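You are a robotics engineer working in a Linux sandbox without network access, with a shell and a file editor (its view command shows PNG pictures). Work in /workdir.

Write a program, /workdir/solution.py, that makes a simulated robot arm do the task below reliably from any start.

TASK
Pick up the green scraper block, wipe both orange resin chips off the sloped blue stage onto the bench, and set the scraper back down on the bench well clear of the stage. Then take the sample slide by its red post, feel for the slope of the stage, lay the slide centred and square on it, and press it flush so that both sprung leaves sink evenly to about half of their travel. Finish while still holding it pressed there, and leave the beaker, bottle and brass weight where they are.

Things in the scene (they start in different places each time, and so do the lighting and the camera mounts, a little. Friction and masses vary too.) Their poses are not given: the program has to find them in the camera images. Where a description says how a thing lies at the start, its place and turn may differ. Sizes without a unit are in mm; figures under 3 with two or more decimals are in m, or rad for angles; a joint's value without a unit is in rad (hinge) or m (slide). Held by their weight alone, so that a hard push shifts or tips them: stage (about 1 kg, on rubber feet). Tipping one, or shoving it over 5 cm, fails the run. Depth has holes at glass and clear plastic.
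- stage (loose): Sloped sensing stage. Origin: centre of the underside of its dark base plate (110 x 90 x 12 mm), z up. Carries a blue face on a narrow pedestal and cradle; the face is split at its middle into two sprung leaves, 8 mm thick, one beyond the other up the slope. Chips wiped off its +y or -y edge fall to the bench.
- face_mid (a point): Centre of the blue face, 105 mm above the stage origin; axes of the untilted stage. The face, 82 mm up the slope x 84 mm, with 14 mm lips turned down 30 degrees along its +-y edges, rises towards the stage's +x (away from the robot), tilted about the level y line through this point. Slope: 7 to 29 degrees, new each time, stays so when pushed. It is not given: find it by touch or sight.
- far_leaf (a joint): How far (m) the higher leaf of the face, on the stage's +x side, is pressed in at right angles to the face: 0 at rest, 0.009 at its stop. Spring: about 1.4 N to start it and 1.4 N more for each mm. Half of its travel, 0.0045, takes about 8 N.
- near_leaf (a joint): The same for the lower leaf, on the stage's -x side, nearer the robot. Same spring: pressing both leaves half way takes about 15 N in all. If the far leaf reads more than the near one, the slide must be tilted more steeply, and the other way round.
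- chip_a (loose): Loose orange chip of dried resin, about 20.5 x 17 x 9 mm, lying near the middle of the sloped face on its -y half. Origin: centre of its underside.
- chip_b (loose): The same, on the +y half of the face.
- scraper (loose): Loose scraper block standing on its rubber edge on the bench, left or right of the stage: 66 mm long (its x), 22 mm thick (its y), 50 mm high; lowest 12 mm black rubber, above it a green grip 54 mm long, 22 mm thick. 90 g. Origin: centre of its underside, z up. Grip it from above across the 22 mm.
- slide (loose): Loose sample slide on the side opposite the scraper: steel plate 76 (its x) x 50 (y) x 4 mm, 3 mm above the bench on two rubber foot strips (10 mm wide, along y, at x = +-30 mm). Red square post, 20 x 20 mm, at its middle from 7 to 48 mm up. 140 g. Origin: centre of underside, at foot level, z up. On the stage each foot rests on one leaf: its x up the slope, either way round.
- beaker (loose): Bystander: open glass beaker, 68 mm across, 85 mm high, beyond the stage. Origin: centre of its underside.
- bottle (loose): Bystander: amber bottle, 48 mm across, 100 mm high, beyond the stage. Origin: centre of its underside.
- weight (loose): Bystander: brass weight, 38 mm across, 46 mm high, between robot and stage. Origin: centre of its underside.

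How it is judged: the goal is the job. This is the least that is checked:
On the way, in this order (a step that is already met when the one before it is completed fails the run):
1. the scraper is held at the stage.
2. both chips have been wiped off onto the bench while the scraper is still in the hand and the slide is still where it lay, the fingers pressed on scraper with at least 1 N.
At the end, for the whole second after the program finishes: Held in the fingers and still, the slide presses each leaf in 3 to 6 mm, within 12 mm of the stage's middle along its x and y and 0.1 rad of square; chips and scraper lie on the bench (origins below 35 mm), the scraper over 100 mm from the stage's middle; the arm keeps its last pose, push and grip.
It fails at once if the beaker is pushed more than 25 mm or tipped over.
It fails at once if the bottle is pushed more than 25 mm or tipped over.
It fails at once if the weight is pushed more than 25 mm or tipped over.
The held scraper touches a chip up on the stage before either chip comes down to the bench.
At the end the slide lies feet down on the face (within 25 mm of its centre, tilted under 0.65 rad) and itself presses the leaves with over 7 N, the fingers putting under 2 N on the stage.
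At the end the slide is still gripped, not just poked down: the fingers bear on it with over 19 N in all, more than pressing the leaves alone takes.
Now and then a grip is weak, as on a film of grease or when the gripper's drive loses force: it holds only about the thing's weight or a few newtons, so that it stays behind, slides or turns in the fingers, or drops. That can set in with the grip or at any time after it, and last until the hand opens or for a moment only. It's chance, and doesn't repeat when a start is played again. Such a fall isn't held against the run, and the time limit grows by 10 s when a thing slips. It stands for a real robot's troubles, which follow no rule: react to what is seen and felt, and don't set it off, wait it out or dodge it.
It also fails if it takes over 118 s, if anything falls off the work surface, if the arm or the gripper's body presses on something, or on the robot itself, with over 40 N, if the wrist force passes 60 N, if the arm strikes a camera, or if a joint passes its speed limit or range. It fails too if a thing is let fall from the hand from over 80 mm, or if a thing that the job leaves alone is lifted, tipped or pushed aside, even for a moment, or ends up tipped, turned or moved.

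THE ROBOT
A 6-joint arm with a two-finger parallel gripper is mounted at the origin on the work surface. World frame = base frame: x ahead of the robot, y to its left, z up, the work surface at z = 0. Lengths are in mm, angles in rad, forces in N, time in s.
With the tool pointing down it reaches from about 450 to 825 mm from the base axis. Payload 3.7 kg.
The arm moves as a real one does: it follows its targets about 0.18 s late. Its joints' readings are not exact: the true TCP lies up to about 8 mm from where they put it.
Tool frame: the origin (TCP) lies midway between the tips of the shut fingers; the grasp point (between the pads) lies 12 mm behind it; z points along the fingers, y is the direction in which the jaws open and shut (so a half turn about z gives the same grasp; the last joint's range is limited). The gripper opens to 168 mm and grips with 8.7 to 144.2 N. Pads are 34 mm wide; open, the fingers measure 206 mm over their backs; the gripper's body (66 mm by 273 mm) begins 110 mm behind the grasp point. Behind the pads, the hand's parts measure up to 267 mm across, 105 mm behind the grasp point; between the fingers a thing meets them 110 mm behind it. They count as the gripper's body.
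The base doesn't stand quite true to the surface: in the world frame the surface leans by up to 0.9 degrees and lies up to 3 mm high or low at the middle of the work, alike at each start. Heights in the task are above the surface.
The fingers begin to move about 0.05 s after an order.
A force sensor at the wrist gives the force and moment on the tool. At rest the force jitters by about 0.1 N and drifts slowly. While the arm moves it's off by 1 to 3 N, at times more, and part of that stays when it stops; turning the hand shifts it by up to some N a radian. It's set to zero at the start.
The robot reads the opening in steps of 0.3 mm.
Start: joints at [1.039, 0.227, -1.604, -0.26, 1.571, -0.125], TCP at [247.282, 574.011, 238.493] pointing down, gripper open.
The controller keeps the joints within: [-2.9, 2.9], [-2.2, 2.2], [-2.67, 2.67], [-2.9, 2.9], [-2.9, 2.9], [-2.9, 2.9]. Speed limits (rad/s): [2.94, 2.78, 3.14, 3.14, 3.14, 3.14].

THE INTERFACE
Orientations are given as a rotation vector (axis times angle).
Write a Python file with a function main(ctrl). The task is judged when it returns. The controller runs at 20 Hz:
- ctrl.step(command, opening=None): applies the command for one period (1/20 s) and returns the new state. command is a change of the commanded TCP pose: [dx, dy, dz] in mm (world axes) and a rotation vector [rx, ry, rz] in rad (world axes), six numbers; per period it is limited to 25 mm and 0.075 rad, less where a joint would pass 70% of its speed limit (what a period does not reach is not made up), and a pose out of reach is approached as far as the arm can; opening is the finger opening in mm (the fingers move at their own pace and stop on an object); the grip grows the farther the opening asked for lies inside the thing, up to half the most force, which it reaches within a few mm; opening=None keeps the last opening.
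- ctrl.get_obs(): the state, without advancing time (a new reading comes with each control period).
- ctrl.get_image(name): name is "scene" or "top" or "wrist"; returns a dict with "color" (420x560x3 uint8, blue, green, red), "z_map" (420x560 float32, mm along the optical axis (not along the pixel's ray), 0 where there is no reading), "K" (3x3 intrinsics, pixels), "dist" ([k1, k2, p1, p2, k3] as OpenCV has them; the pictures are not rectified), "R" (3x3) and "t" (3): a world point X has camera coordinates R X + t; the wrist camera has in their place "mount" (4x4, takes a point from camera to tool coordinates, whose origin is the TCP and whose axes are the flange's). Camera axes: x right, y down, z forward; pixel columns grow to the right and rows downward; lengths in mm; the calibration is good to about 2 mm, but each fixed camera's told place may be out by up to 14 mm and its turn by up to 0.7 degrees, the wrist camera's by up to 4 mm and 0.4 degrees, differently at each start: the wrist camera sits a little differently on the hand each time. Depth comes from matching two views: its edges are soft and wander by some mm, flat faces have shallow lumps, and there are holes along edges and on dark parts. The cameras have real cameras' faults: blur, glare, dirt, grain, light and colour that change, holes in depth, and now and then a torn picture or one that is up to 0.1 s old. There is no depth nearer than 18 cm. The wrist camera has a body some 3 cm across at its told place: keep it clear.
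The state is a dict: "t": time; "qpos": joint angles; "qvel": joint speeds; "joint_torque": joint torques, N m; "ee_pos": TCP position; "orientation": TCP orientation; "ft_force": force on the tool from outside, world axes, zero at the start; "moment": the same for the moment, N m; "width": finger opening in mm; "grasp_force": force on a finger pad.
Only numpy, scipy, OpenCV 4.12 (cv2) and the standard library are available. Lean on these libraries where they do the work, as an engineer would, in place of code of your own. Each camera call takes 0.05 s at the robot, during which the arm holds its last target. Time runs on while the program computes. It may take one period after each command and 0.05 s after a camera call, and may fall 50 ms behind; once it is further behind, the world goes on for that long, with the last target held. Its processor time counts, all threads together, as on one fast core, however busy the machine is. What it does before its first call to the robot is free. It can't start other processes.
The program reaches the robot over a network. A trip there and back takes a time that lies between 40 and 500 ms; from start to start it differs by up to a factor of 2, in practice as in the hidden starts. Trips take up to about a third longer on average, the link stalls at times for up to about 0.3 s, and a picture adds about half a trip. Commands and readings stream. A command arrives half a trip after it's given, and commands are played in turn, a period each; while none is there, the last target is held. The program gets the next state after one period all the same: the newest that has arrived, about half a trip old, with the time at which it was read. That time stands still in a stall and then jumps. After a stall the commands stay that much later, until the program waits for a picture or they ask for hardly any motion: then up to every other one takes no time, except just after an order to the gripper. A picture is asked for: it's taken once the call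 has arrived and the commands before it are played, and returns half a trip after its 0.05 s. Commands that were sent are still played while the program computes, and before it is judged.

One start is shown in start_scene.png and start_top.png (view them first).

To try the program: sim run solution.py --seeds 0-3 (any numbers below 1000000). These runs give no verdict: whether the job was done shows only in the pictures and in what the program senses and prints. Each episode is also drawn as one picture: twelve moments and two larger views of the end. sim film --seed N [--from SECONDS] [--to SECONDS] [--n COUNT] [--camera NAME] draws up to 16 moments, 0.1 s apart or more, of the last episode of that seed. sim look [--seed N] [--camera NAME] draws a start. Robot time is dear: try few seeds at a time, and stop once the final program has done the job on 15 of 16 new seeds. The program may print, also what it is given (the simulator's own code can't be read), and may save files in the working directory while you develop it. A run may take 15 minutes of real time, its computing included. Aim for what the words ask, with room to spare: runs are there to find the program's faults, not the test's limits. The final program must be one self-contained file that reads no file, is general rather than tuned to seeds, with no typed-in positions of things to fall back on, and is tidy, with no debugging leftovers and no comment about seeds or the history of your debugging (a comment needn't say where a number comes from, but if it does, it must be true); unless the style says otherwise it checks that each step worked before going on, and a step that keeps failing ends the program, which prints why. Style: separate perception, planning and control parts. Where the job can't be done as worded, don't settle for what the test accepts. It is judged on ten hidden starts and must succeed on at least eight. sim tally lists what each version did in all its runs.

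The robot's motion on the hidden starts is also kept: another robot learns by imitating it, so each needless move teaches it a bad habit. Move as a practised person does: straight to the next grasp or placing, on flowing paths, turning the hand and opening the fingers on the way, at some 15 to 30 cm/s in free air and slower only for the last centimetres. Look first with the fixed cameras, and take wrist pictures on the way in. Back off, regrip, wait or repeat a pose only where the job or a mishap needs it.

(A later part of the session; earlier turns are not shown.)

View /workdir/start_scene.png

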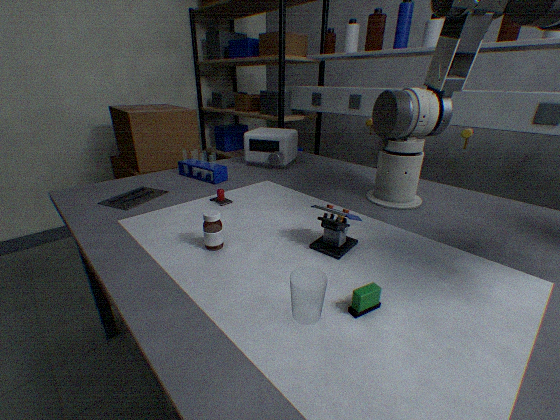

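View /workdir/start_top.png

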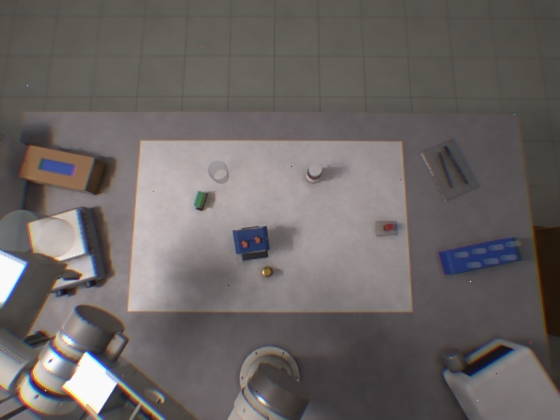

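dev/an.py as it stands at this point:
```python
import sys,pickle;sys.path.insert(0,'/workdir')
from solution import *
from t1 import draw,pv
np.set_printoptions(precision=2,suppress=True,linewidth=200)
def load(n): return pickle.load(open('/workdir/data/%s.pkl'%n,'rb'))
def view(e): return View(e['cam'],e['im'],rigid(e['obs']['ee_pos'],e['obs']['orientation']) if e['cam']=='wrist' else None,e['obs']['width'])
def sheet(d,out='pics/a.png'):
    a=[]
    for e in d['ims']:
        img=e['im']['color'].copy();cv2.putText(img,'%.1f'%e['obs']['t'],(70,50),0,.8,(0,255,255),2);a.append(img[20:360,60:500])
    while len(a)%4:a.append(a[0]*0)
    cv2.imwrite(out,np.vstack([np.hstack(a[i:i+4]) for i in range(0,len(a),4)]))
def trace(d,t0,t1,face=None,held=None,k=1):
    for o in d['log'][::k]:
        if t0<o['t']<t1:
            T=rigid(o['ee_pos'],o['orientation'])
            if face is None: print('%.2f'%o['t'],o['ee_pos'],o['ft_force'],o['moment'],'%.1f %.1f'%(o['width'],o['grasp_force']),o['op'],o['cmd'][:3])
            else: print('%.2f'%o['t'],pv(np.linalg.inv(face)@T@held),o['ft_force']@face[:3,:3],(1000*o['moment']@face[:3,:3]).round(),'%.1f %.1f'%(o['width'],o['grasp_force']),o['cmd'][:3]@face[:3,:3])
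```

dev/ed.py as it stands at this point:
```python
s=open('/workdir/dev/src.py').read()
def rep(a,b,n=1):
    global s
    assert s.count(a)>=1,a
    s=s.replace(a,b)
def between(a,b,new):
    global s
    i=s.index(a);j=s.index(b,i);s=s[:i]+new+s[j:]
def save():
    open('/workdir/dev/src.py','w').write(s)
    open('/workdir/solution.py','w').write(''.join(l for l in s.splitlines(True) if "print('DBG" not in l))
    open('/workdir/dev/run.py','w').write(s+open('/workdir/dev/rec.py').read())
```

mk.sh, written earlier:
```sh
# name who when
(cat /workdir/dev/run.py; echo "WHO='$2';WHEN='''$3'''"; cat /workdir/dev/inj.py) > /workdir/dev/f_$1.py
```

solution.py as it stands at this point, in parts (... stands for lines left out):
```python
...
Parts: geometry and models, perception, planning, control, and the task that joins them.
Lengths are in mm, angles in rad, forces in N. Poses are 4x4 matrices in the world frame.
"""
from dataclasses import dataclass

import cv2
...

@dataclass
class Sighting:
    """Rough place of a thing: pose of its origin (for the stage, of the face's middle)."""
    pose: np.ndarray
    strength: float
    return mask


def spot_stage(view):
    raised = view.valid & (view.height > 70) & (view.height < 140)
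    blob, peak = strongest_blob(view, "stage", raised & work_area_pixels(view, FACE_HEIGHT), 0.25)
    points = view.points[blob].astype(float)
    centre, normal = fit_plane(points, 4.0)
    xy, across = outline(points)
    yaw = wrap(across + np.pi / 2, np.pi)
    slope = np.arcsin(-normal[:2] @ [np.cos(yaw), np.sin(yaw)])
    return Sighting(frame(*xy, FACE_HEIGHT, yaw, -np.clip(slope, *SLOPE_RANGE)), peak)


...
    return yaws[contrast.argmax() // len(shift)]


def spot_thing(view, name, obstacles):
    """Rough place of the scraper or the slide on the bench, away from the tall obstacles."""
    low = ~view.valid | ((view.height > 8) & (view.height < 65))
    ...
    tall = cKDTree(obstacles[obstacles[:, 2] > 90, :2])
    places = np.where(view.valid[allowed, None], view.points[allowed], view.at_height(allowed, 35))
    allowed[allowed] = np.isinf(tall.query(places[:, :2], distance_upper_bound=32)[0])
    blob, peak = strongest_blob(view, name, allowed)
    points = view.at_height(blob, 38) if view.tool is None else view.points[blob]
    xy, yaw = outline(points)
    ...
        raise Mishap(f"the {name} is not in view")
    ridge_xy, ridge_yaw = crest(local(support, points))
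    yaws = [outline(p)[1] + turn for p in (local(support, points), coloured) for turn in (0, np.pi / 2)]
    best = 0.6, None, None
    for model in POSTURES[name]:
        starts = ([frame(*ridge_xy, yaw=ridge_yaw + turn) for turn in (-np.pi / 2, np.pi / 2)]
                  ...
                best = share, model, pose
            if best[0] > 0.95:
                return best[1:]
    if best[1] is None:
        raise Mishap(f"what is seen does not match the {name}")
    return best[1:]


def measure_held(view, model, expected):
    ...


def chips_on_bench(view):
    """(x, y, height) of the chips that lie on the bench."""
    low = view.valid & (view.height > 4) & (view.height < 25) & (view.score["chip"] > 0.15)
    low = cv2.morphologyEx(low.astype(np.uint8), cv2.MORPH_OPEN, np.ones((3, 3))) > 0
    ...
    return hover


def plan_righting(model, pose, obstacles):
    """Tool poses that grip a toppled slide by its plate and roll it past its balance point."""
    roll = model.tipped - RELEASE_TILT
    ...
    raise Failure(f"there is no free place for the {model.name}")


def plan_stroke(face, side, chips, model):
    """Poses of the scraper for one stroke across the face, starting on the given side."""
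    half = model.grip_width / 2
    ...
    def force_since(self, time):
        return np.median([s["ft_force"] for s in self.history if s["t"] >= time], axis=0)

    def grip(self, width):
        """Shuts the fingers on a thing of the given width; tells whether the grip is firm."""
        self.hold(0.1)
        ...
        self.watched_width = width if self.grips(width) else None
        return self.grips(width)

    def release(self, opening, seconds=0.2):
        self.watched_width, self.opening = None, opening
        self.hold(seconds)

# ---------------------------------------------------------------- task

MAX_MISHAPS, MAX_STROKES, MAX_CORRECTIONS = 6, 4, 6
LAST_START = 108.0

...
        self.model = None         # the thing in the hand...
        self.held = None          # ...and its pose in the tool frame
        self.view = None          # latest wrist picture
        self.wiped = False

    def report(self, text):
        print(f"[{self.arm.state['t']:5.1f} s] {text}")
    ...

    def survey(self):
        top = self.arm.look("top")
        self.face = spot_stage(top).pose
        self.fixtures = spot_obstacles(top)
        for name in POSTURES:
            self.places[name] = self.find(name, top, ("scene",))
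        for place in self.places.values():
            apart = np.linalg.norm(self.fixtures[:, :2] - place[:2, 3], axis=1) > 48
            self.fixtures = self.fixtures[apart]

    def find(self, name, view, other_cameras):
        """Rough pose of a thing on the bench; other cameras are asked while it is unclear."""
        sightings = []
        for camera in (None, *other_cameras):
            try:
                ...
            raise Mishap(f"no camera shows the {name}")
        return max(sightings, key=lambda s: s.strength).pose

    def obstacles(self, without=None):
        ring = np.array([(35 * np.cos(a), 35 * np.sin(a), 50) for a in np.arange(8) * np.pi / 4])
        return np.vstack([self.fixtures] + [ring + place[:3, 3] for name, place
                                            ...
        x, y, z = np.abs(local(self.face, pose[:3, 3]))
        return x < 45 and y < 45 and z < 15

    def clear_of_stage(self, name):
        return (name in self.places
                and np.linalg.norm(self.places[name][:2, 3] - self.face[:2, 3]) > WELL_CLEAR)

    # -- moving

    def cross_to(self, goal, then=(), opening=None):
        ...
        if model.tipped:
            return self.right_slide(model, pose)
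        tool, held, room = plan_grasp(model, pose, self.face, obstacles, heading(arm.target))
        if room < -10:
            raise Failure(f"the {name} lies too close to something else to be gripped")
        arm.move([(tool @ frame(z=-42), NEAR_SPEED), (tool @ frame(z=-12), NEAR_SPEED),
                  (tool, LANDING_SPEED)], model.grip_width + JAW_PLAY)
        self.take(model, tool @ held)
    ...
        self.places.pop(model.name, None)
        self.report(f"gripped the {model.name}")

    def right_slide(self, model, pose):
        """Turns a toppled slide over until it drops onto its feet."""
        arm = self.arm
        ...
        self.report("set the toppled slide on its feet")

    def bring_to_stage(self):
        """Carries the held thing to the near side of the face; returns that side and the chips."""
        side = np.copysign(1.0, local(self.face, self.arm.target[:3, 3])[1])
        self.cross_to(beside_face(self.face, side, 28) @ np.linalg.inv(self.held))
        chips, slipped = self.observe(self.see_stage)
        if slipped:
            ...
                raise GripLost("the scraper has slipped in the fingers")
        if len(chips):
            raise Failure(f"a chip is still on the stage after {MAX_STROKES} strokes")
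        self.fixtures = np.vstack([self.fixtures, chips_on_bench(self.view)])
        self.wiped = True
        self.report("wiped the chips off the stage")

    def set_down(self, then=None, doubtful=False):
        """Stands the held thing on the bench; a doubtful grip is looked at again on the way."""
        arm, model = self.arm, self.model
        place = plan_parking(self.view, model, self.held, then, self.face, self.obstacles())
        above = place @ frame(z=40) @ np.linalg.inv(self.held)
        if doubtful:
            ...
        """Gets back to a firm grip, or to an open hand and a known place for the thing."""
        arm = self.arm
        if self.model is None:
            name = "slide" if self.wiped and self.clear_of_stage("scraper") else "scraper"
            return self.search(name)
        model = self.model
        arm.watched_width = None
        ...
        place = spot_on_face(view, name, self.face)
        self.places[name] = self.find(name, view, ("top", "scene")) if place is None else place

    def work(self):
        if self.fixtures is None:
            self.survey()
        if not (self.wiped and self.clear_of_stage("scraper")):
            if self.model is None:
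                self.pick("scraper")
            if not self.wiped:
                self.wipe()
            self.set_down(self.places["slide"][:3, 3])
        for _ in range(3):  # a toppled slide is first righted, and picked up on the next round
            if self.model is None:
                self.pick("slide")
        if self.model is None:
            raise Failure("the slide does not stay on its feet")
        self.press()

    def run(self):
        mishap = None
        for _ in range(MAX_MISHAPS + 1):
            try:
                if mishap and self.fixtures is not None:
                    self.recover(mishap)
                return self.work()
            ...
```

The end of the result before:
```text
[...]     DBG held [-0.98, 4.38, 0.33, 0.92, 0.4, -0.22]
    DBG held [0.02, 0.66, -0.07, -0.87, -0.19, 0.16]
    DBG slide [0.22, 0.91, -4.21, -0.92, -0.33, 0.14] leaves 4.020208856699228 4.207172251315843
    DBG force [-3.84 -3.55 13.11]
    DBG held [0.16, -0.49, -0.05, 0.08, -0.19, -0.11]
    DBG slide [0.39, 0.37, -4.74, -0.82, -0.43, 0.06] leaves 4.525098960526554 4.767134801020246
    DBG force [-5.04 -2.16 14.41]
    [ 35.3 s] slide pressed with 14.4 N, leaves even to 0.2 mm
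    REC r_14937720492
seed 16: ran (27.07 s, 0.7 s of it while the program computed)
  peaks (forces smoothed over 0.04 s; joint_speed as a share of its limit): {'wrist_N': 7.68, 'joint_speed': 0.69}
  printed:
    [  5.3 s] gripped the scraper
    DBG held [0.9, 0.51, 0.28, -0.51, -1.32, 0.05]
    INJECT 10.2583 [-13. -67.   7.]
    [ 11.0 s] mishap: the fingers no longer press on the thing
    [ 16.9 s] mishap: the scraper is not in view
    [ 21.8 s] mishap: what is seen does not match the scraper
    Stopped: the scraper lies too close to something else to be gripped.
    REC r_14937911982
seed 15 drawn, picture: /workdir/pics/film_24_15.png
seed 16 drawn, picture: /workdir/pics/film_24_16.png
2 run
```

```bash
cd /workdir/dev; python3 -c "
from an import *
d=load('r_14848985946');trace(d,30.8,33,k=2);trace(d,42,44,k=2);d['ims']=d['ims'][4:];sheet(d,'../pics/a.png')
d=load('r_14937911982');sheet(d,'../pics/b.png')
d=load('r_14937720492');d2=load('r_14918444684');d['ims']=d['ims'][1:7]+d2['ims'][-2:];sheet(d,'../pics/c.png')
e=d2['ims'][-1];v=view(e);m,T=measure_resting(v,'slide',e['places']['slide'][:3,3]);print(pv(T),pv(e['places']['slide']),pv(e['places']['scraper']))
top=view(d2['ims'][0]);ob=spot_obstacles(top);k=np.linalg.norm(ob[:,:2]-T[:2,3],axis=1)<110;print(ob[k].round())
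"
```

View /workdir/pics/a.png

View /workdir/pics/b.png

View /workdir/pics/c.png

```text
30.84 [ 560.53 -257.67   72.45] [ 0.54 -0.44 -0.51] [-0.18 -0.07 -0.03] 55.9 0.0 56.0 [ 0.    0.   -2.19]
30.94 [ 560.31 -251.87   61.01] [0.45 1.12 0.45] [ 0.06 -0.02 -0.03] 55.9 0.0 56.0 [ 0.    0.   -0.94]
31.02 [ 559.68 -248.56   51.15] [0.56 1.78 0.26] [ 0.13 -0.02 -0.03] 55.9 0.0 56.0 [ 0.    0.   -0.18]
31.11 [ 558.77 -246.75   40.55] [ 0.55  1.08 -0.22] [ 0.1   0.01 -0.02] 55.9 0.0 56.0 [0. 0. 0.]
31.19 [ 558.68 -246.82   32.7 ] [ 1.22 -0.16 -0.65] [ 0.04 -0.02 -0.03] 55.9 0.0 11 [0. 0. 0.]
31.27 [ 558.34 -247.02   25.86] [ 0.89  0.05 -0.74] [ 0.03 -0.01 -0.02] 55.9 0.0 11 [0. 0. 0.]
31.45 [ 557.94 -247.17   17.8 ] [ 0.94 -0.04 -0.76] [ 0.03 -0.01 -0.02] 55.9 0.0 11 [0. 0. 0.]
31.52 [ 558.12 -247.21   16.97] [ 0.65  0.34 -0.47] [ 0.04 -0.01 -0.03] 55.9 0.0 11 [0. 0. 0.]
31.62 [ 558.45 -247.26   16.79] [ 0.72  0.01 -0.09] [ 0.04  0.   -0.02] 51.6 0.0 11 [0. 0. 0.]
31.75 [ 558.55 -247.2    16.68] [ 1.05  0.25 -0.01] [ 0.04 -0.   -0.03] 32.8 0.0 11 [0. 0. 0.]
31.83 [ 558.43 -247.11   16.4 ] [-0.4  -0.32  0.71] [ 0.04  0.24 -0.18] 20.0 21.3 11 [0. 0. 0.]
31.92 [ 558.48 -247.06   16.29] [0.87 1.02 2.82] [ 0.25 -0.01 -0.03] 19.6 72.0 11 [ 0.   -0.    0.14]
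32.02 [ 558.5  -247.04   16.24] [0.16 1.26 4.78] [ 0.31  0.19 -0.05] 19.6 72.0 11 [0.   0.   1.64]
32.12 [ 558.49 -247.04   16.21] [0.07 1.43 6.  ] [ 0.38  0.26 -0.05] 19.6 72.0 11 [0.  0.  4.5]
32.21 [ 558.49 -247.04   16.2 ] [-0.21  1.73  6.32] [ 0.43  0.31 -0.05] 19.6 72.0 11 [-0.06  0.16  7.21]
32.35 [ 558.49 -247.04   16.2 ] [-0.34  1.68  6.24] [ 0.42  0.31 -0.05] 19.6 72.0 11 [-0.3   0.82  9.45]
32.42 [ 558.49 -247.04   16.2 ] [-0.32  1.59  6.36] [ 0.42  0.31 -0.05] 19.6 72.0 11 [-0.72  1.96 10.87]
32.52 [ 557.8  -246.63   16.45] [ 2.38 -0.15 -1.25] [-0.07 -0.28 -0.04] 19.6 72.0 11 [-1.26  3.42  9.14]
32.63 [ 556.04 -245.58   20.39] [ 1.03 -0.06 -3.63] [ 0.06  0.01 -0.03] 19.6 72.0 11 [-1.73  4.7   5.23]
32.71 [ 555.79 -245.5    28.04] [ 0.31  0.83 -3.12] [ 0.04  0.   -0.03] 19.6 72.0 11 [-1.99  5.41  2.74]
32.80 [ 556.32 -245.57   42.23] [ 0.53 -0.1  -2.37] [-0.02 -0.06 -0.03] 19.6 72.0 11 [-2.03  5.52  2.34]
32.90 [ 556.08 -244.12   61.1 ] [ 1.86 -0.25 -1.26] [-0.03 -0.04 -0.03] 19.6 72.0 11 [-2.03  5.52  2.34]
42.12 [ 638.12 -211.02   12.91] [ 1.04  0.94 -0.29] [-0.07 -0.5  -0.03] 55.9 0.0 11 [0. 0. 0.]
42.23 [ 638.06 -211.02   12.39] [ 1.34  0.64 -0.06] [-0.08 -0.51 -0.03] 52.5 0.0 11 [0. 0. 0.]
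42.35 [ 638.04 -211.01   12.16] [1.09 0.84 0.13] [-0.07 -0.51 -0.03] 35.3 0.0 11 [0. 0. 0.]
42.46 [ 638.08 -210.79   12.04] [-1.63  2.94  5.27] [ 0.69  0.52 -0.07] 19.6 72.2 11 [0. 0. 0.]
42.56 [ 638.11 -210.81   12.04] [-1.3   1.11  5.  ] [ 0.35  0.38 -0.02] 19.6 72.0 11 [0.   0.   0.66]
42.67 [ 638.11 -210.75   11.97] [1.45 1.59 1.3 ] [ 0.32 -0.63 -0.08] 20.0 9.7 11 [0. 0. 3.]
42.77 [ 637.92 -210.68   11.67] [1.19 0.91 0.27] [ 0.07 -0.57 -0.04] 20.0 4.7 11 [0.  0.  3.6]
42.80 [ 637.87 -210.67   11.6 ] [1.01 1.01 0.46] [ 0.05 -0.56 -0.04] 20.0 4.6 11 [0.  0.  1.8]
42.90 [ 637.84 -210.65   11.53] [1.12 0.67 0.49] [ 0.03 -0.55 -0.04] 20.0 4.6 11 [0. 0. 0.]
43.03 [ 637.83 -210.66   11.53] [1.33 1.13 0.18] [ 0.14 -0.62 -0.05] 20.0 4.6 11 [0. 0. 0.]
43.13 [ 636.9  -210.41   11.74] [ 1.42  0.3  -0.97] [-0.08 -0.67 -0.04] 20.0 4.6 11 [0. 0. 0.]
43.77 [ 637.73 -211.04   30.72] [ 1.31  0.22 -0.54] [-0.14 -0.62 -0.01] 20.0 4.6 11 [0.01 0.06 0.13]
43.93 [ 637.72 -211.03   30.73] [ 1.31  0.18 -0.54] [-0.12 -0.6  -0.01] 20.0 4.6 11 [0.09 0.43 0.7 ]
[ 602.1  -236.     -4.1    52.62    0.      0.  ] [ 597.6 -235.5    0.    20.     0.     0. ] [ 490.  -170.    -3.    -5.8    0.     0. ]
[[ 612. -234.   30.]
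 [ 612. -245.   30.]
 [ 605. -235.   45.]
 [ 609. -248.   29.]
 [ 604. -230.   32.]
 [ 602. -239.   42.]
 [ 605. -252.   28.]
 [ 602. -228.   26.]
 [ 599. -236.   41.]
 [ 599. -246.   40.]
 [ 599. -228.   22.]
 [ 595. -236.   41.]
 [ 597. -248.   33.]
 [ 593. -233.   34.]
 [ 593. -243.   36.]
 [ 590. -241.   32.]]
```

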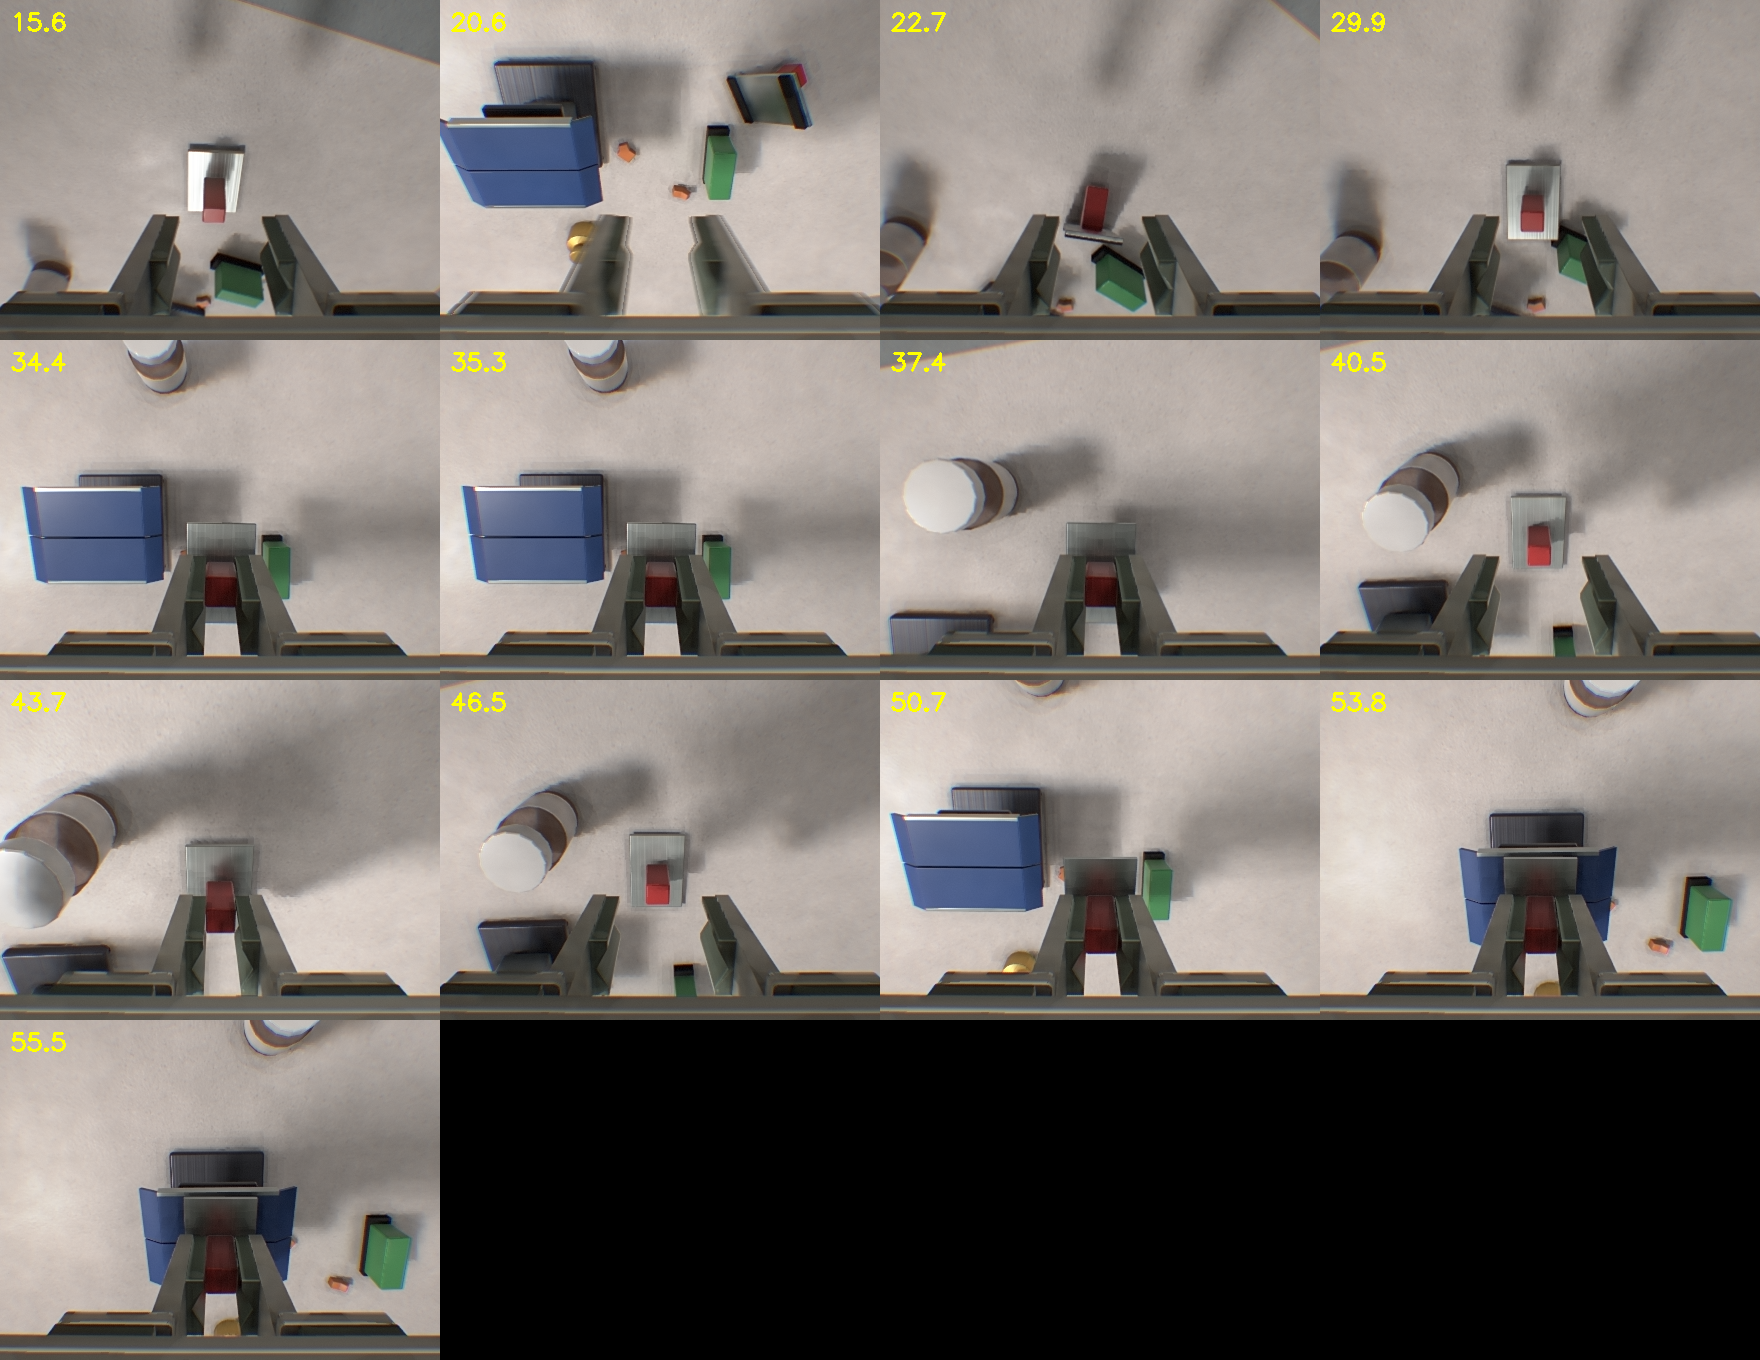

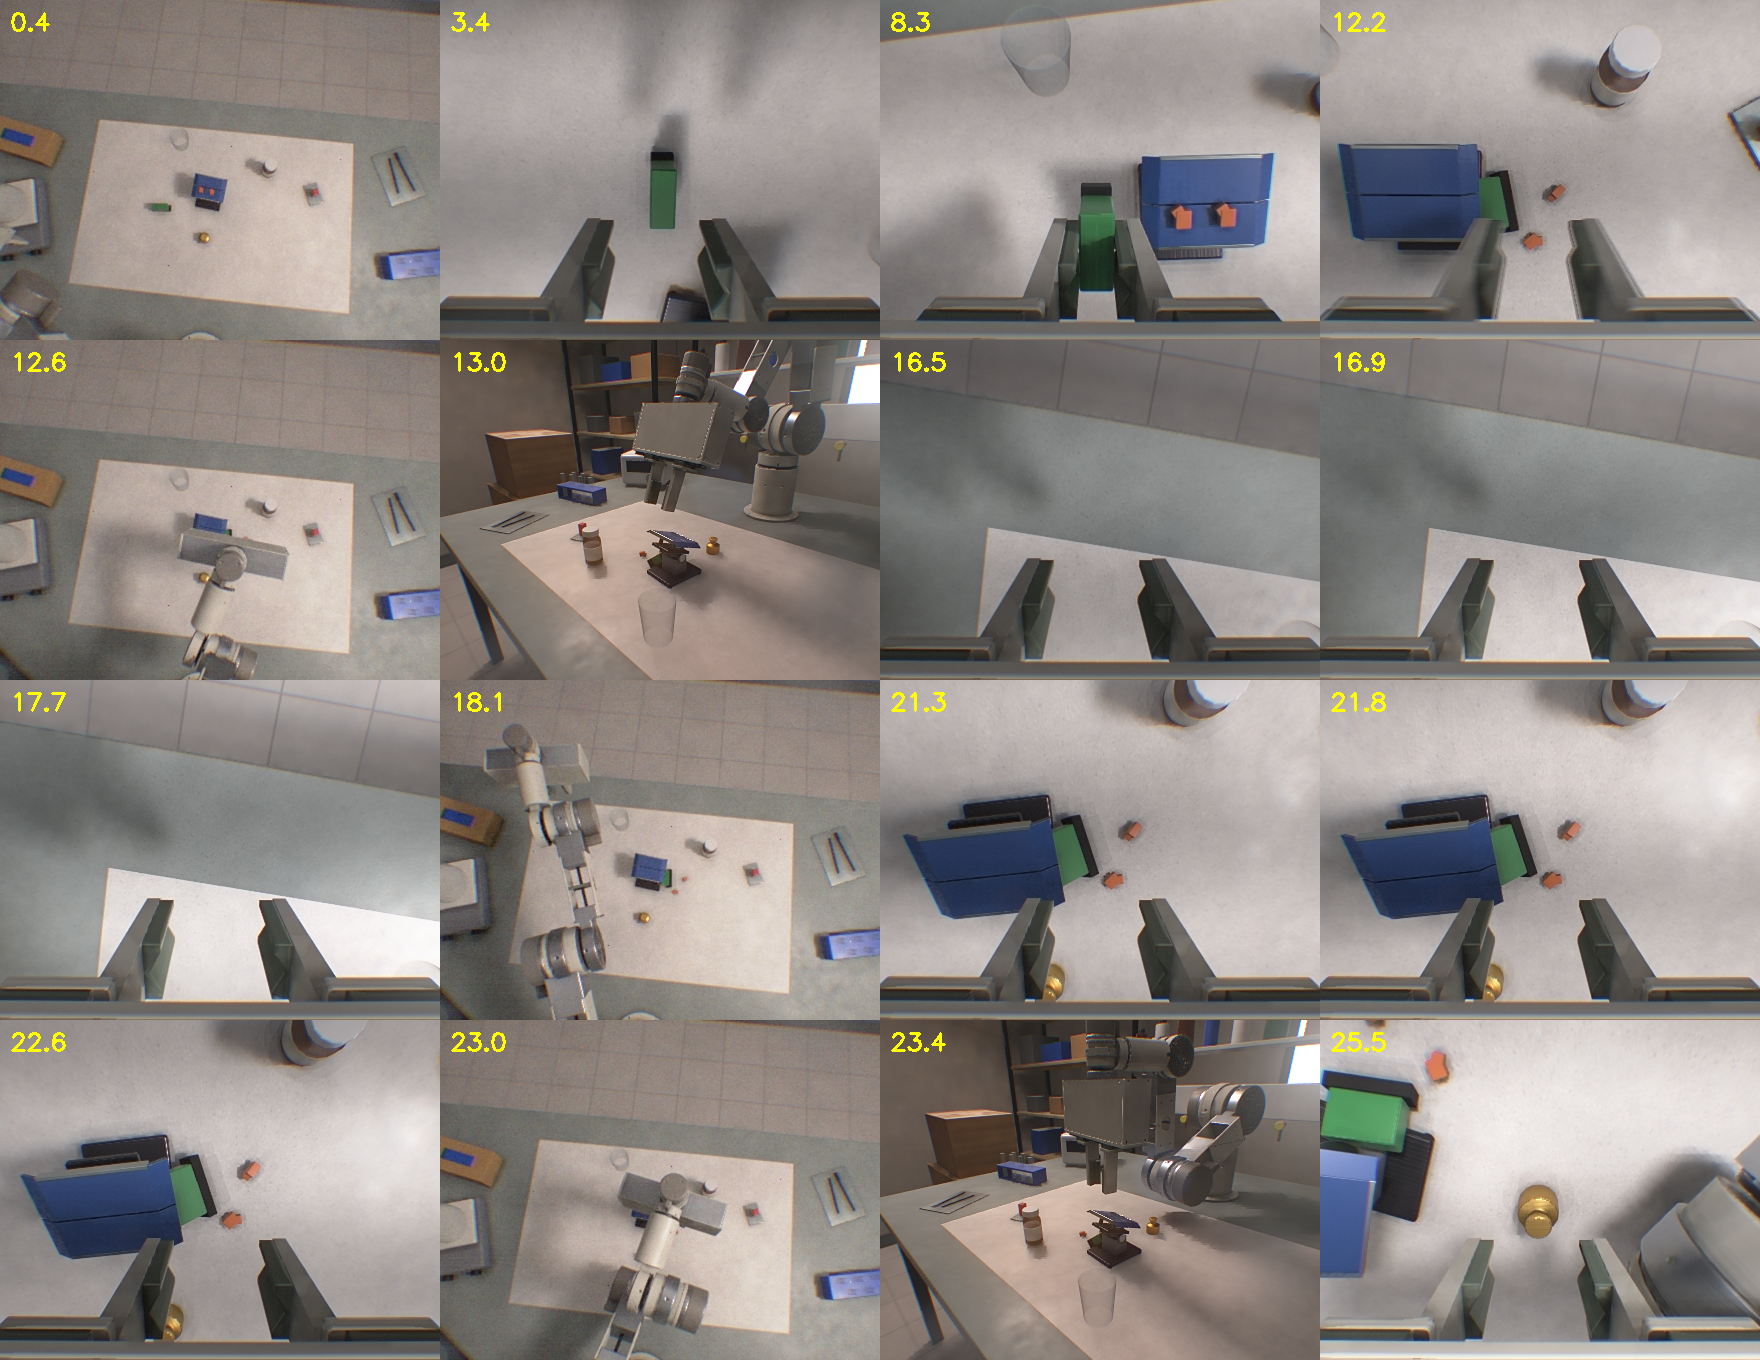

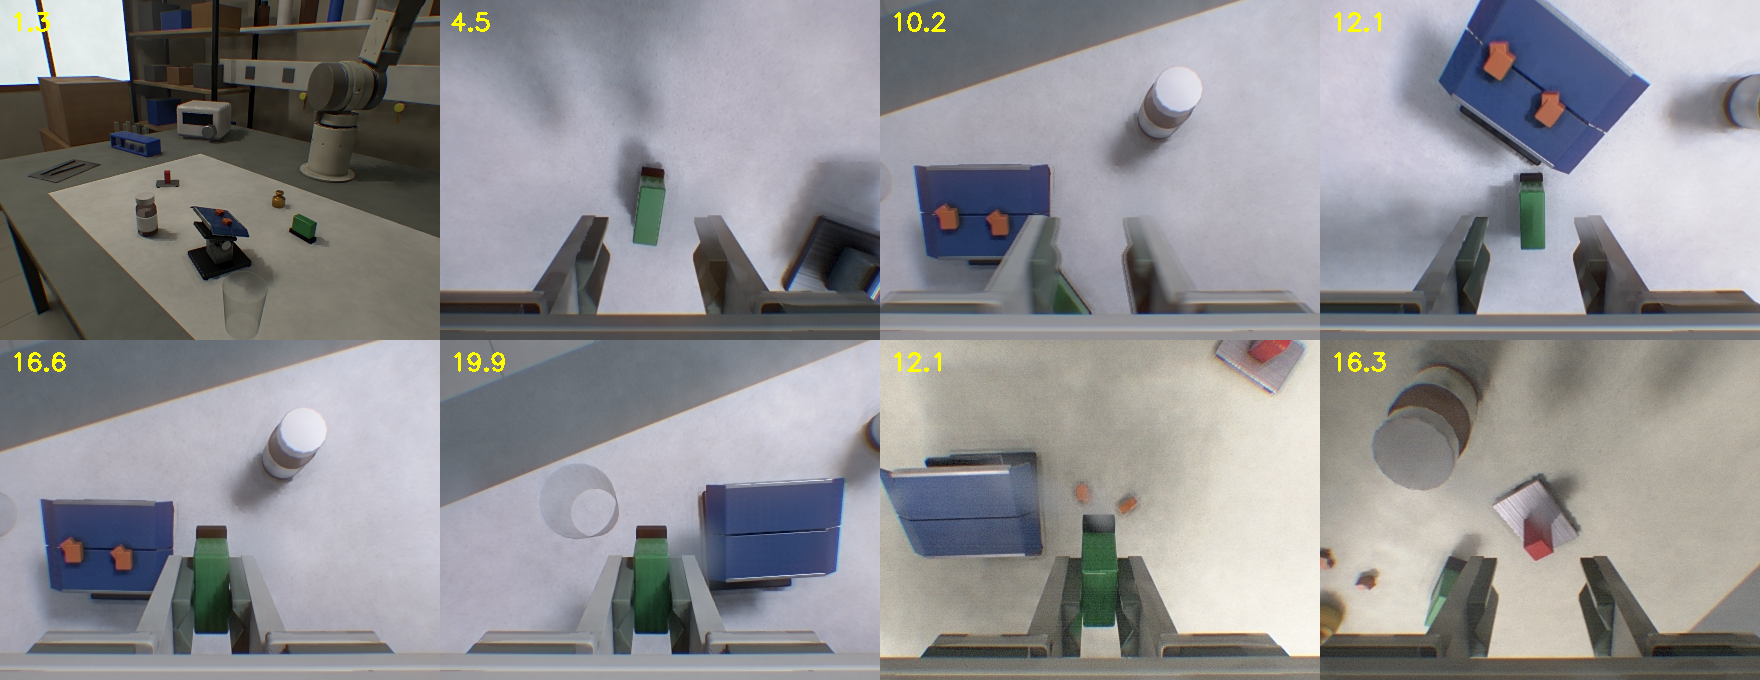

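```bash
cd /workdir/dev; python3 - <<'E'
from ed import *
rep("from dataclasses import dataclass","from dataclasses import dataclass, replace")
between("def spot_thing","    blob, peak = strongest_blob(view, name, allowed)",'''def spot_thing(view, name, lookalikes):
    """Rough place of the scraper or the slide on the bench, away from the given points."""
    low = ~view.valid | ((view.height > 8) & (view.height < 65))
    allowed = low & work_area_pixels(view, 35) & (view.score[name] > 0.01)
    if view.tool is not None:
        allowed &= view.valid & ~view.fingers
    places = np.where(view.valid[allowed, None], view.points[allowed], view.at_height(allowed, 35))
    allowed[allowed] = cKDTree(lookalikes[:, :2]).query(places[:, :2])[0] > 32
''')
between("        sightings = []","    def obstacles",'''        off_stage = np.linalg.norm(self.fixtures[:, :2] - self.face[:2, 3], axis=1) > 80
        bottle = self.fixtures[off_stage & (self.fixtures[:, 2] > 90)]
        best = Sighting(None, 0.4 * CLEAR_COLOUR[name])
        for camera in (None, *other_cameras):
            try:
                seen = spot_thing(self.arm.look(camera) if camera else view, name, bottle)
            except Mishap:
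                continue
            best = max(best, seen, key=lambda s: s.strength)
            if best.strength > CLEAR_COLOUR[name]:
                break
        if best.pose is None:
            raise Mishap(f"no camera shows the {name}")
        return best.pose

''')
rep('''        self.face = spot_stage(top).pose
        self.fixtures = spot_obstacles(top)
        for name in POSTURES:
            self.places[name] = self.find(name, top, ("scene",))
''','''        self.face, self.fixtures = spot_stage(top), spot_obstacles(top)
        self.places = {name: self.find(name, top, ("scene",)) for name in POSTURES}
''')
rep('''            self.fixtures = self.fixtures[apart]
''','''            self.fixtures = self.fixtures[apart]
        self.surveyed = True
''')
rep("        self.wiped = False\n","        self.surveyed = self.wiped = False\n")
rep("        if self.fixtures is None:\n            self.survey()","        if not self.surveyed:\n            self.survey()")
rep("if mishap and self.fixtures is not None:","if mishap and self.surveyed:")
rep('''def spot_stage(view):
''','''def spot_stage(view):
    """Rough pose of the middle of the stage's face."""
''')
rep('blob, peak = strongest_blob(view, "stage", raised','blob, _ = strongest_blob(view, "stage", raised')
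rep("    centre, normal = fit_plane(points, 4.0)","    _, normal = fit_plane(points, 4.0)")
rep("return Sighting(frame(*xy, FACE_HEIGHT, yaw, -np.clip(slope, *SLOPE_RANGE)), peak)","return frame(*xy, FACE_HEIGHT, yaw, -np.clip(slope, *SLOPE_RANGE))")
rep('"""Rough place of a thing: pose of its origin (for the stage, of the face\'s middle)."""','"""Rough pose of a thing, and how strongly its colour showed."""')
rep('''    if best[1] is None:
        raise Mishap(f"what is seen does not match the {name}")
    return best[1:]
''','''    if best[1] is not None:
        return best[1:]
    if name == "scraper" and peak > CLEAR_COLOUR[name]:  # propped on something, or half hidden
        xy, yaw = outline(coloured)
        raised = max(0.0, np.median(coloured[:, 2]) - SCRAPER_ON_SIDE.height)
        return SCRAPER_ON_SIDE, support @ frame(*xy, raised, yaw)
    raise Mishap(f"what is seen does not match the {name}")
''')
rep("    best = 0.6, None, None","    best = 0.7, None, None")
rep('''        self.fixtures = np.vstack([self.fixtures, chips_on_bench(self.view)])
''','')
rep('''        place = plan_parking(self.view, model, self.held, then, self.face, self.obstacles())''','''        clutter = np.vstack([self.obstacles(), chips_on_bench(self.view)])
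        place = plan_parking(self.view, model, self.held, then, self.face, clutter)''')
rep('"""(x, y, height) of the chips that lie on the bench."""','"""(x, y, height) of the low orange things, such as chips, that lie on the bench."""')
rep('''def plan_righting''','''def plan_fetch(model, pose, opening, obstacles):
    """(tool pose, way out, clearance) of a grip that leans away from what crowds a thing."""
    best = None
    for turn in np.arange(4) * np.pi / 2:
        for lean in (0.2, 0.4, 0.6):
            grip = frame(x=6, z=model.grip_height, pitch=lean) @ DOWN @ frame(z=GRASP_POINT_DEPTH)
            thing = pose @ frame(yaw=turn)
            tool, out = thing @ grip, thing @ frame(x=45, z=18) @ grip
            room = min(hand_clearance(T, opening, obstacles) for T in (tool, out))
            cost = lean + 30 * sum(not reachable(T) for T in (tool, out)) - min(room, 15)
            if best is None or cost < best[0]:
                best = cost, tool, out, room
    return best[1:]


def plan_righting''')
rep('''        if room < -10:
            raise Failure(f"the {name} lies too close to something else to be gripped")
''','''        if room < 0:
            return self.fetch_out(model, pose)
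''')
rep('''    def right_slide''','''    def fetch_out(self, model, pose):
        """Moves a thing that fell close to something else out into the open."""
        arm = self.arm
        opening = 2 * model.boxes[0][1][:2].max() + JAW_PLAY
        tool, out, room = plan_fetch(model, pose, opening, self.obstacles(model.name))
        if room < -10:
            raise Failure(f"the {model.name} lies too close to something else to be gripped")
        arm.move([(tool @ frame(z=-110), NEAR_SPEED), (tool @ frame(z=-15), NEAR_SPEED),
                  (tool, LANDING_SPEED)], opening)
        if not arm.grip(SLIDE.grip_width, any_width=True):
            raise Mishap(f"no firm grip on the {model.name}")
        self.model = replace(model, grip_width=arm.state["width"])
        self.held = np.linalg.inv(tool) @ pose @ frame(z=-8)  # it may hang lower than was seen
        del self.places[model.name]
        arm.move([(out, LANDING_SPEED)])
        self.set_down()

    def right_slide''')
between("    def grip(self","    def release",'''    def grip(self, width, any_width=False):
        """Shuts the fingers on a thing of the given width; tells whether the grip is firm."""
        self.hold(0.1)
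        self.opening = width - 9
        deadline = self.state["t"] + 1.8
        while self.state["grasp_force"] < 2 * FIRM_GRIP and self.state["t"] < deadline:
            self.step(self.target)
        firm = self.grips(self.state["width"] if any_width else width)
        self.watched_width = width if firm and not any_width else None
        return firm

''')
rep('''                self.pick("scraper")
            if not self.wiped:
                self.wipe()
            self.set_down(self.places["slide"][:3, 3])
''','''XX''')
between("    def work(self):","    def run(self):",'''    def work(self):
        """Does what is left of the job. A fallen thing may take more than one pick."""
        if not self.surveyed:
            self.survey()
        for _ in range(MAX_ROUNDS):
            name = self.needed()
            if self.model is None:
                self.pick(name)
            elif name == "slide":
                return self.press()
            elif not self.wiped:
                self.wipe()
            else:
                self.set_down(self.places["slide"][:3, 3])
        raise Failure(f"the {self.needed()} does not stay where it is put")

''')
rep('''            name = "slide" if self.wiped and self.clear_of_stage("scraper") else "scraper"
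            return self.search(name)''','''            return self.search(self.needed())''')
between("    def clear_of_stage","    # -- moving",'''    def needed(self):
        """The thing to work with next: the slide once the scraper has done and lies well clear."""
        place = self.places.get("scraper")
        clear = place is not None and np.linalg.norm((place - self.face)[:2, 3]) > WELL_CLEAR
        return "slide" if self.wiped and clear else "scraper"

''')
rep("MAX_MISHAPS, MAX_STROKES, MAX_CORRECTIONS = 6, 4, 6","MAX_MISHAPS, MAX_ROUNDS, MAX_STROKES, MAX_CORRECTIONS = 6, 9, 4, 6")
rep('''        """Carries the held thing to the near side of the face; returns that side and the chips."""
        side = np.copysign(1.0, local(self.face, self.arm.target[:3, 3])[1])
''','''        """Carries the held thing to one side of the face; returns that side and the chips."""
        side = plan_side(self.face, self.arm.target, self.places.get("slide"))
''')
rep('''def plan_stroke''','''def plan_side(face, hand, then):
    """Side of the face (+1 or -1) to come in from; a hand bound for `then` leaves by the other."""
    def travel(side):
        onward = 0 if then is None else np.linalg.norm((then - beside_face(face, -side, 0))[:2, 3])
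        return np.linalg.norm((hand - beside_face(face, side, 0))[:2, 3]) + onward

    return min((1, -1), key=travel)


def plan_stroke''')
save()
E
cd ..; cat dev/run.py dev/inj2.py > dev/f_e.py; sh dev/mk.sh a scraper "p[1]*np.sign(j.places['slide'][1,3]-j.face[1,3])>62 and p[2]<15"; sh dev/mk.sh d slide "abs(p[1])<104"
(sim run dev/f_e.py --seeds 6; sim run dev/f_a.py --seeds 16-17;sim run dev/f_d.py --seeds 18) 2>&1 | grep -v "DBG \(face\|near\|fit\)"
```

```text
seed 6: ran (44.38 s, 0.67 s of it while the program computed)
  peaks (forces smoothed over 0.04 s; joint_speed as a share of its limit): {'wrist_N': 15.81, 'joint_speed': 0.47}
  printed:
    [  6.2 s] gripped the scraper
    [  6.6 s] mishap: the fingers no longer press on the thing
    DBG held [-1.09, 0.46, -0.98, 0.55, -0.07, 1.33]
    DBG held [-0.0, -0.0, -0.0, 0.0, 0.0, -0.0]
    [  8.9 s] set the scraper down
    [ 12.9 s] gripped the scraper
    DBG held [-1.29, 1.11, 0.08, 0.67, -0.05, 0.25]
    DBG held [-0.1, -0.41, 0.04, 1.42, 0.13, 0.34]
    [ 18.8 s] wiped the chips off the stage
    [ 20.7 s] set the scraper down
    [ 25.3 s] gripped the slide
    DBG held [-0.01, 0.46, -1.73, -0.29, -0.62, 0.07]
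    DBG held [0.08, -0.89, -0.05, -0.06, -0.09, 0.02]
    DBG slide [0.43, -1.24, -5.13, -0.05, -0.26, -0.06] leaves 4.923072046266511 5.446814899677333
    DBG held [0.02, 0.18, 0.07, 0.59, 0.1, -0.08]
    DBG slide [0.43, -1.06, -5.08, 0.53, -0.15, -0.14] leaves 4.879131515829109 5.550620350656276
    [ 32.1 s] mishap: INJECTED
    DBG held [0.0, 0.05, -0.05, -0.87, -0.03, 0.11]
    [ 36.6 s] gripped the slide
    DBG held [-0.12, 0.21, 0.07, 0.48, 0.19, -0.16]
    DBG held [0.02, -0.31, -0.08, -0.05, -0.03, -0.09]
    DBG slide [-0.12, -0.12, -5.3, -0.04, -0.16, -0.1] leaves 5.00083583127554 5.446264050995741
    DBG force [-3.38 -1.27 16.54]
    DBG held [0.02, 0.22, 0.08, -0.5, 0.0, 0.02]
    DBG slide [-0.62, 0.04, -4.94, -0.56, 0.23, -0.08] leaves 4.9848602055075375 5.0217758583168
    DBG force [ 0.78  0.08 15.72]
    [ 42.6 s] slide pressed with 15.7 N, leaves even to 0.0 mm
    REC r_15057374932
seed 6 drawn, picture: /workdir/pics/film_25_6.png
1 run
seed 16: ran (41.98 s, 0.53 s of it while the program computed)
  peaks (forces smoothed over 0.04 s; joint_speed as a share of its limit): {'wrist_N': 15.58, 'joint_speed': 0.57}
  printed:
    [  5.2 s] gripped the scraper
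    DBG held [0.55, 1.13, 0.25, -2.07, -1.43, -0.36]
    INJECT 10.05 [-14. -67.   7.]
    [ 10.8 s] mishap: the fingers no longer press on the thing
    [ 21.2 s] set the scraper down
    [ 25.9 s] gripped the scraper
    DBG held [1.01, 0.53, 1.4, 1.18, -1.25, -0.54]
    [ 28.5 s] wiped the chips off the stage
    [ 30.4 s] set the scraper down
    [ 34.5 s] gripped the slide
    DBG held [-0.37, 3.1, -0.48, -0.72, -0.48, -0.01]
    DBG held [-0.03, -1.6, 0.04, 1.03, 0.11, 0.08]
    DBG slide [0.06, -1.96, -4.99, 1.03, -0.04, -0.0] leaves 4.907545134380541 5.012010465768396
    DBG force [-4.93 -1.79 15.84]
    [ 40.4 s] slide pressed with 15.8 N, leaves even to 0.1 mm
    REC r_15096809749
seed 17: ran (43.01 s, 0.62 s of it while the program computed)
  peaks (forces smoothed over 0.04 s; joint_speed as a share of its limit): {'wrist_N': 13.75, 'joint_speed': 0.52}
  printed:
    [  6.6 s] gripped the scraper
    DBG held [-1.34, 1.73, -0.82, 1.73, -0.4, 0.19]
    INJECT 10.8917 [-2. 64.  5.]
    [ 11.5 s] mishap: the fingers no longer press on the thing
    [ 16.8 s] gripped the scraper
    DBG held [1.87, 2.13, 0.17, 2.35, -0.07, -1.13]
    [ 19.9 s] wiped the chips off the stage
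    [ 21.7 s] set the scraper down
    [ 26.5 s] gripped the slide
    [ 26.9 s] mishap: the fingers no longer press on the thing
    DBG held [-0.6, 0.63, -18.65, -0.18, -0.12, -0.48]
    [ 29.6 s] mishap: the slide fell
    [ 34.2 s] gripped the slide
    DBG held [-0.46, 3.04, -0.29, -0.12, -0.68, -0.21]
    DBG held [-0.1, -1.55, 0.02, -0.2, 0.25, 0.19]
    DBG slide [0.17, -1.18, -4.0, -0.18, 0.11, 0.19] leaves 4.047565616783267 3.9316172864773966
    DBG force [-3.35  2.31 12.77]
    DBG held [0.06, 0.08, -0.05, -0.08, -0.23, -0.15]
    DBG slide [0.22, -1.1, -4.72, -0.26, -0.27, 0.03] leaves 4.6103402959529545 4.784851496708044
    DBG force [-3.33  2.31 14.55]
    [ 41.3 s] slide pressed with 14.5 N, leaves even to 0.2 mm
    REC r_15096769376
seed 16 drawn, picture: /workdir/pics/film_27_16.png
seed 17 drawn, picture: /workdir/pics/film_27_17.png
2 run
seed 18: ran (40.25 s, 1.93 s of it while the program computed)
  peaks (forces smoothed over 0.04 s; joint_speed as a share of its limit): {'wrist_N': 17.7, 'joint_speed': 0.62}
  printed:
    [  5.0 s] gripped the scraper
    DBG held [0.75, -0.15, 0.83, 1.55, -0.97, 1.16]
    DBG held [0.14, 0.09, 0.07, -0.06, -0.05, -1.06]
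    [ 11.3 s] wiped the chips off the stage
    [ 13.0 s] set the scraper down
    [ 17.6 s] gripped the slide
    INJECT 19.8417 [ -15. -103.   28.]
    [ 21.3 s] mishap: the slide is not seen in the fingers
    [ 24.6 s] mishap: what is seen does not match the slide
    [ 27.5 s] mishap: what is seen does not match the slide
    [ 30.3 s] mishap: what is seen does not match the slide
    [ 33.1 s] mishap: what is seen does not match the slide
    [ 35.9 s] mishap: what is seen does not match the slide
    [ 38.7 s] mishap: what is seen does not match the slide
    Stopped: too many mishaps, the last being that what is seen does not match the slide.
    REC r_15144443412
seed 18 drawn, picture: /workdir/pics/film_28_18.png
1 run
```

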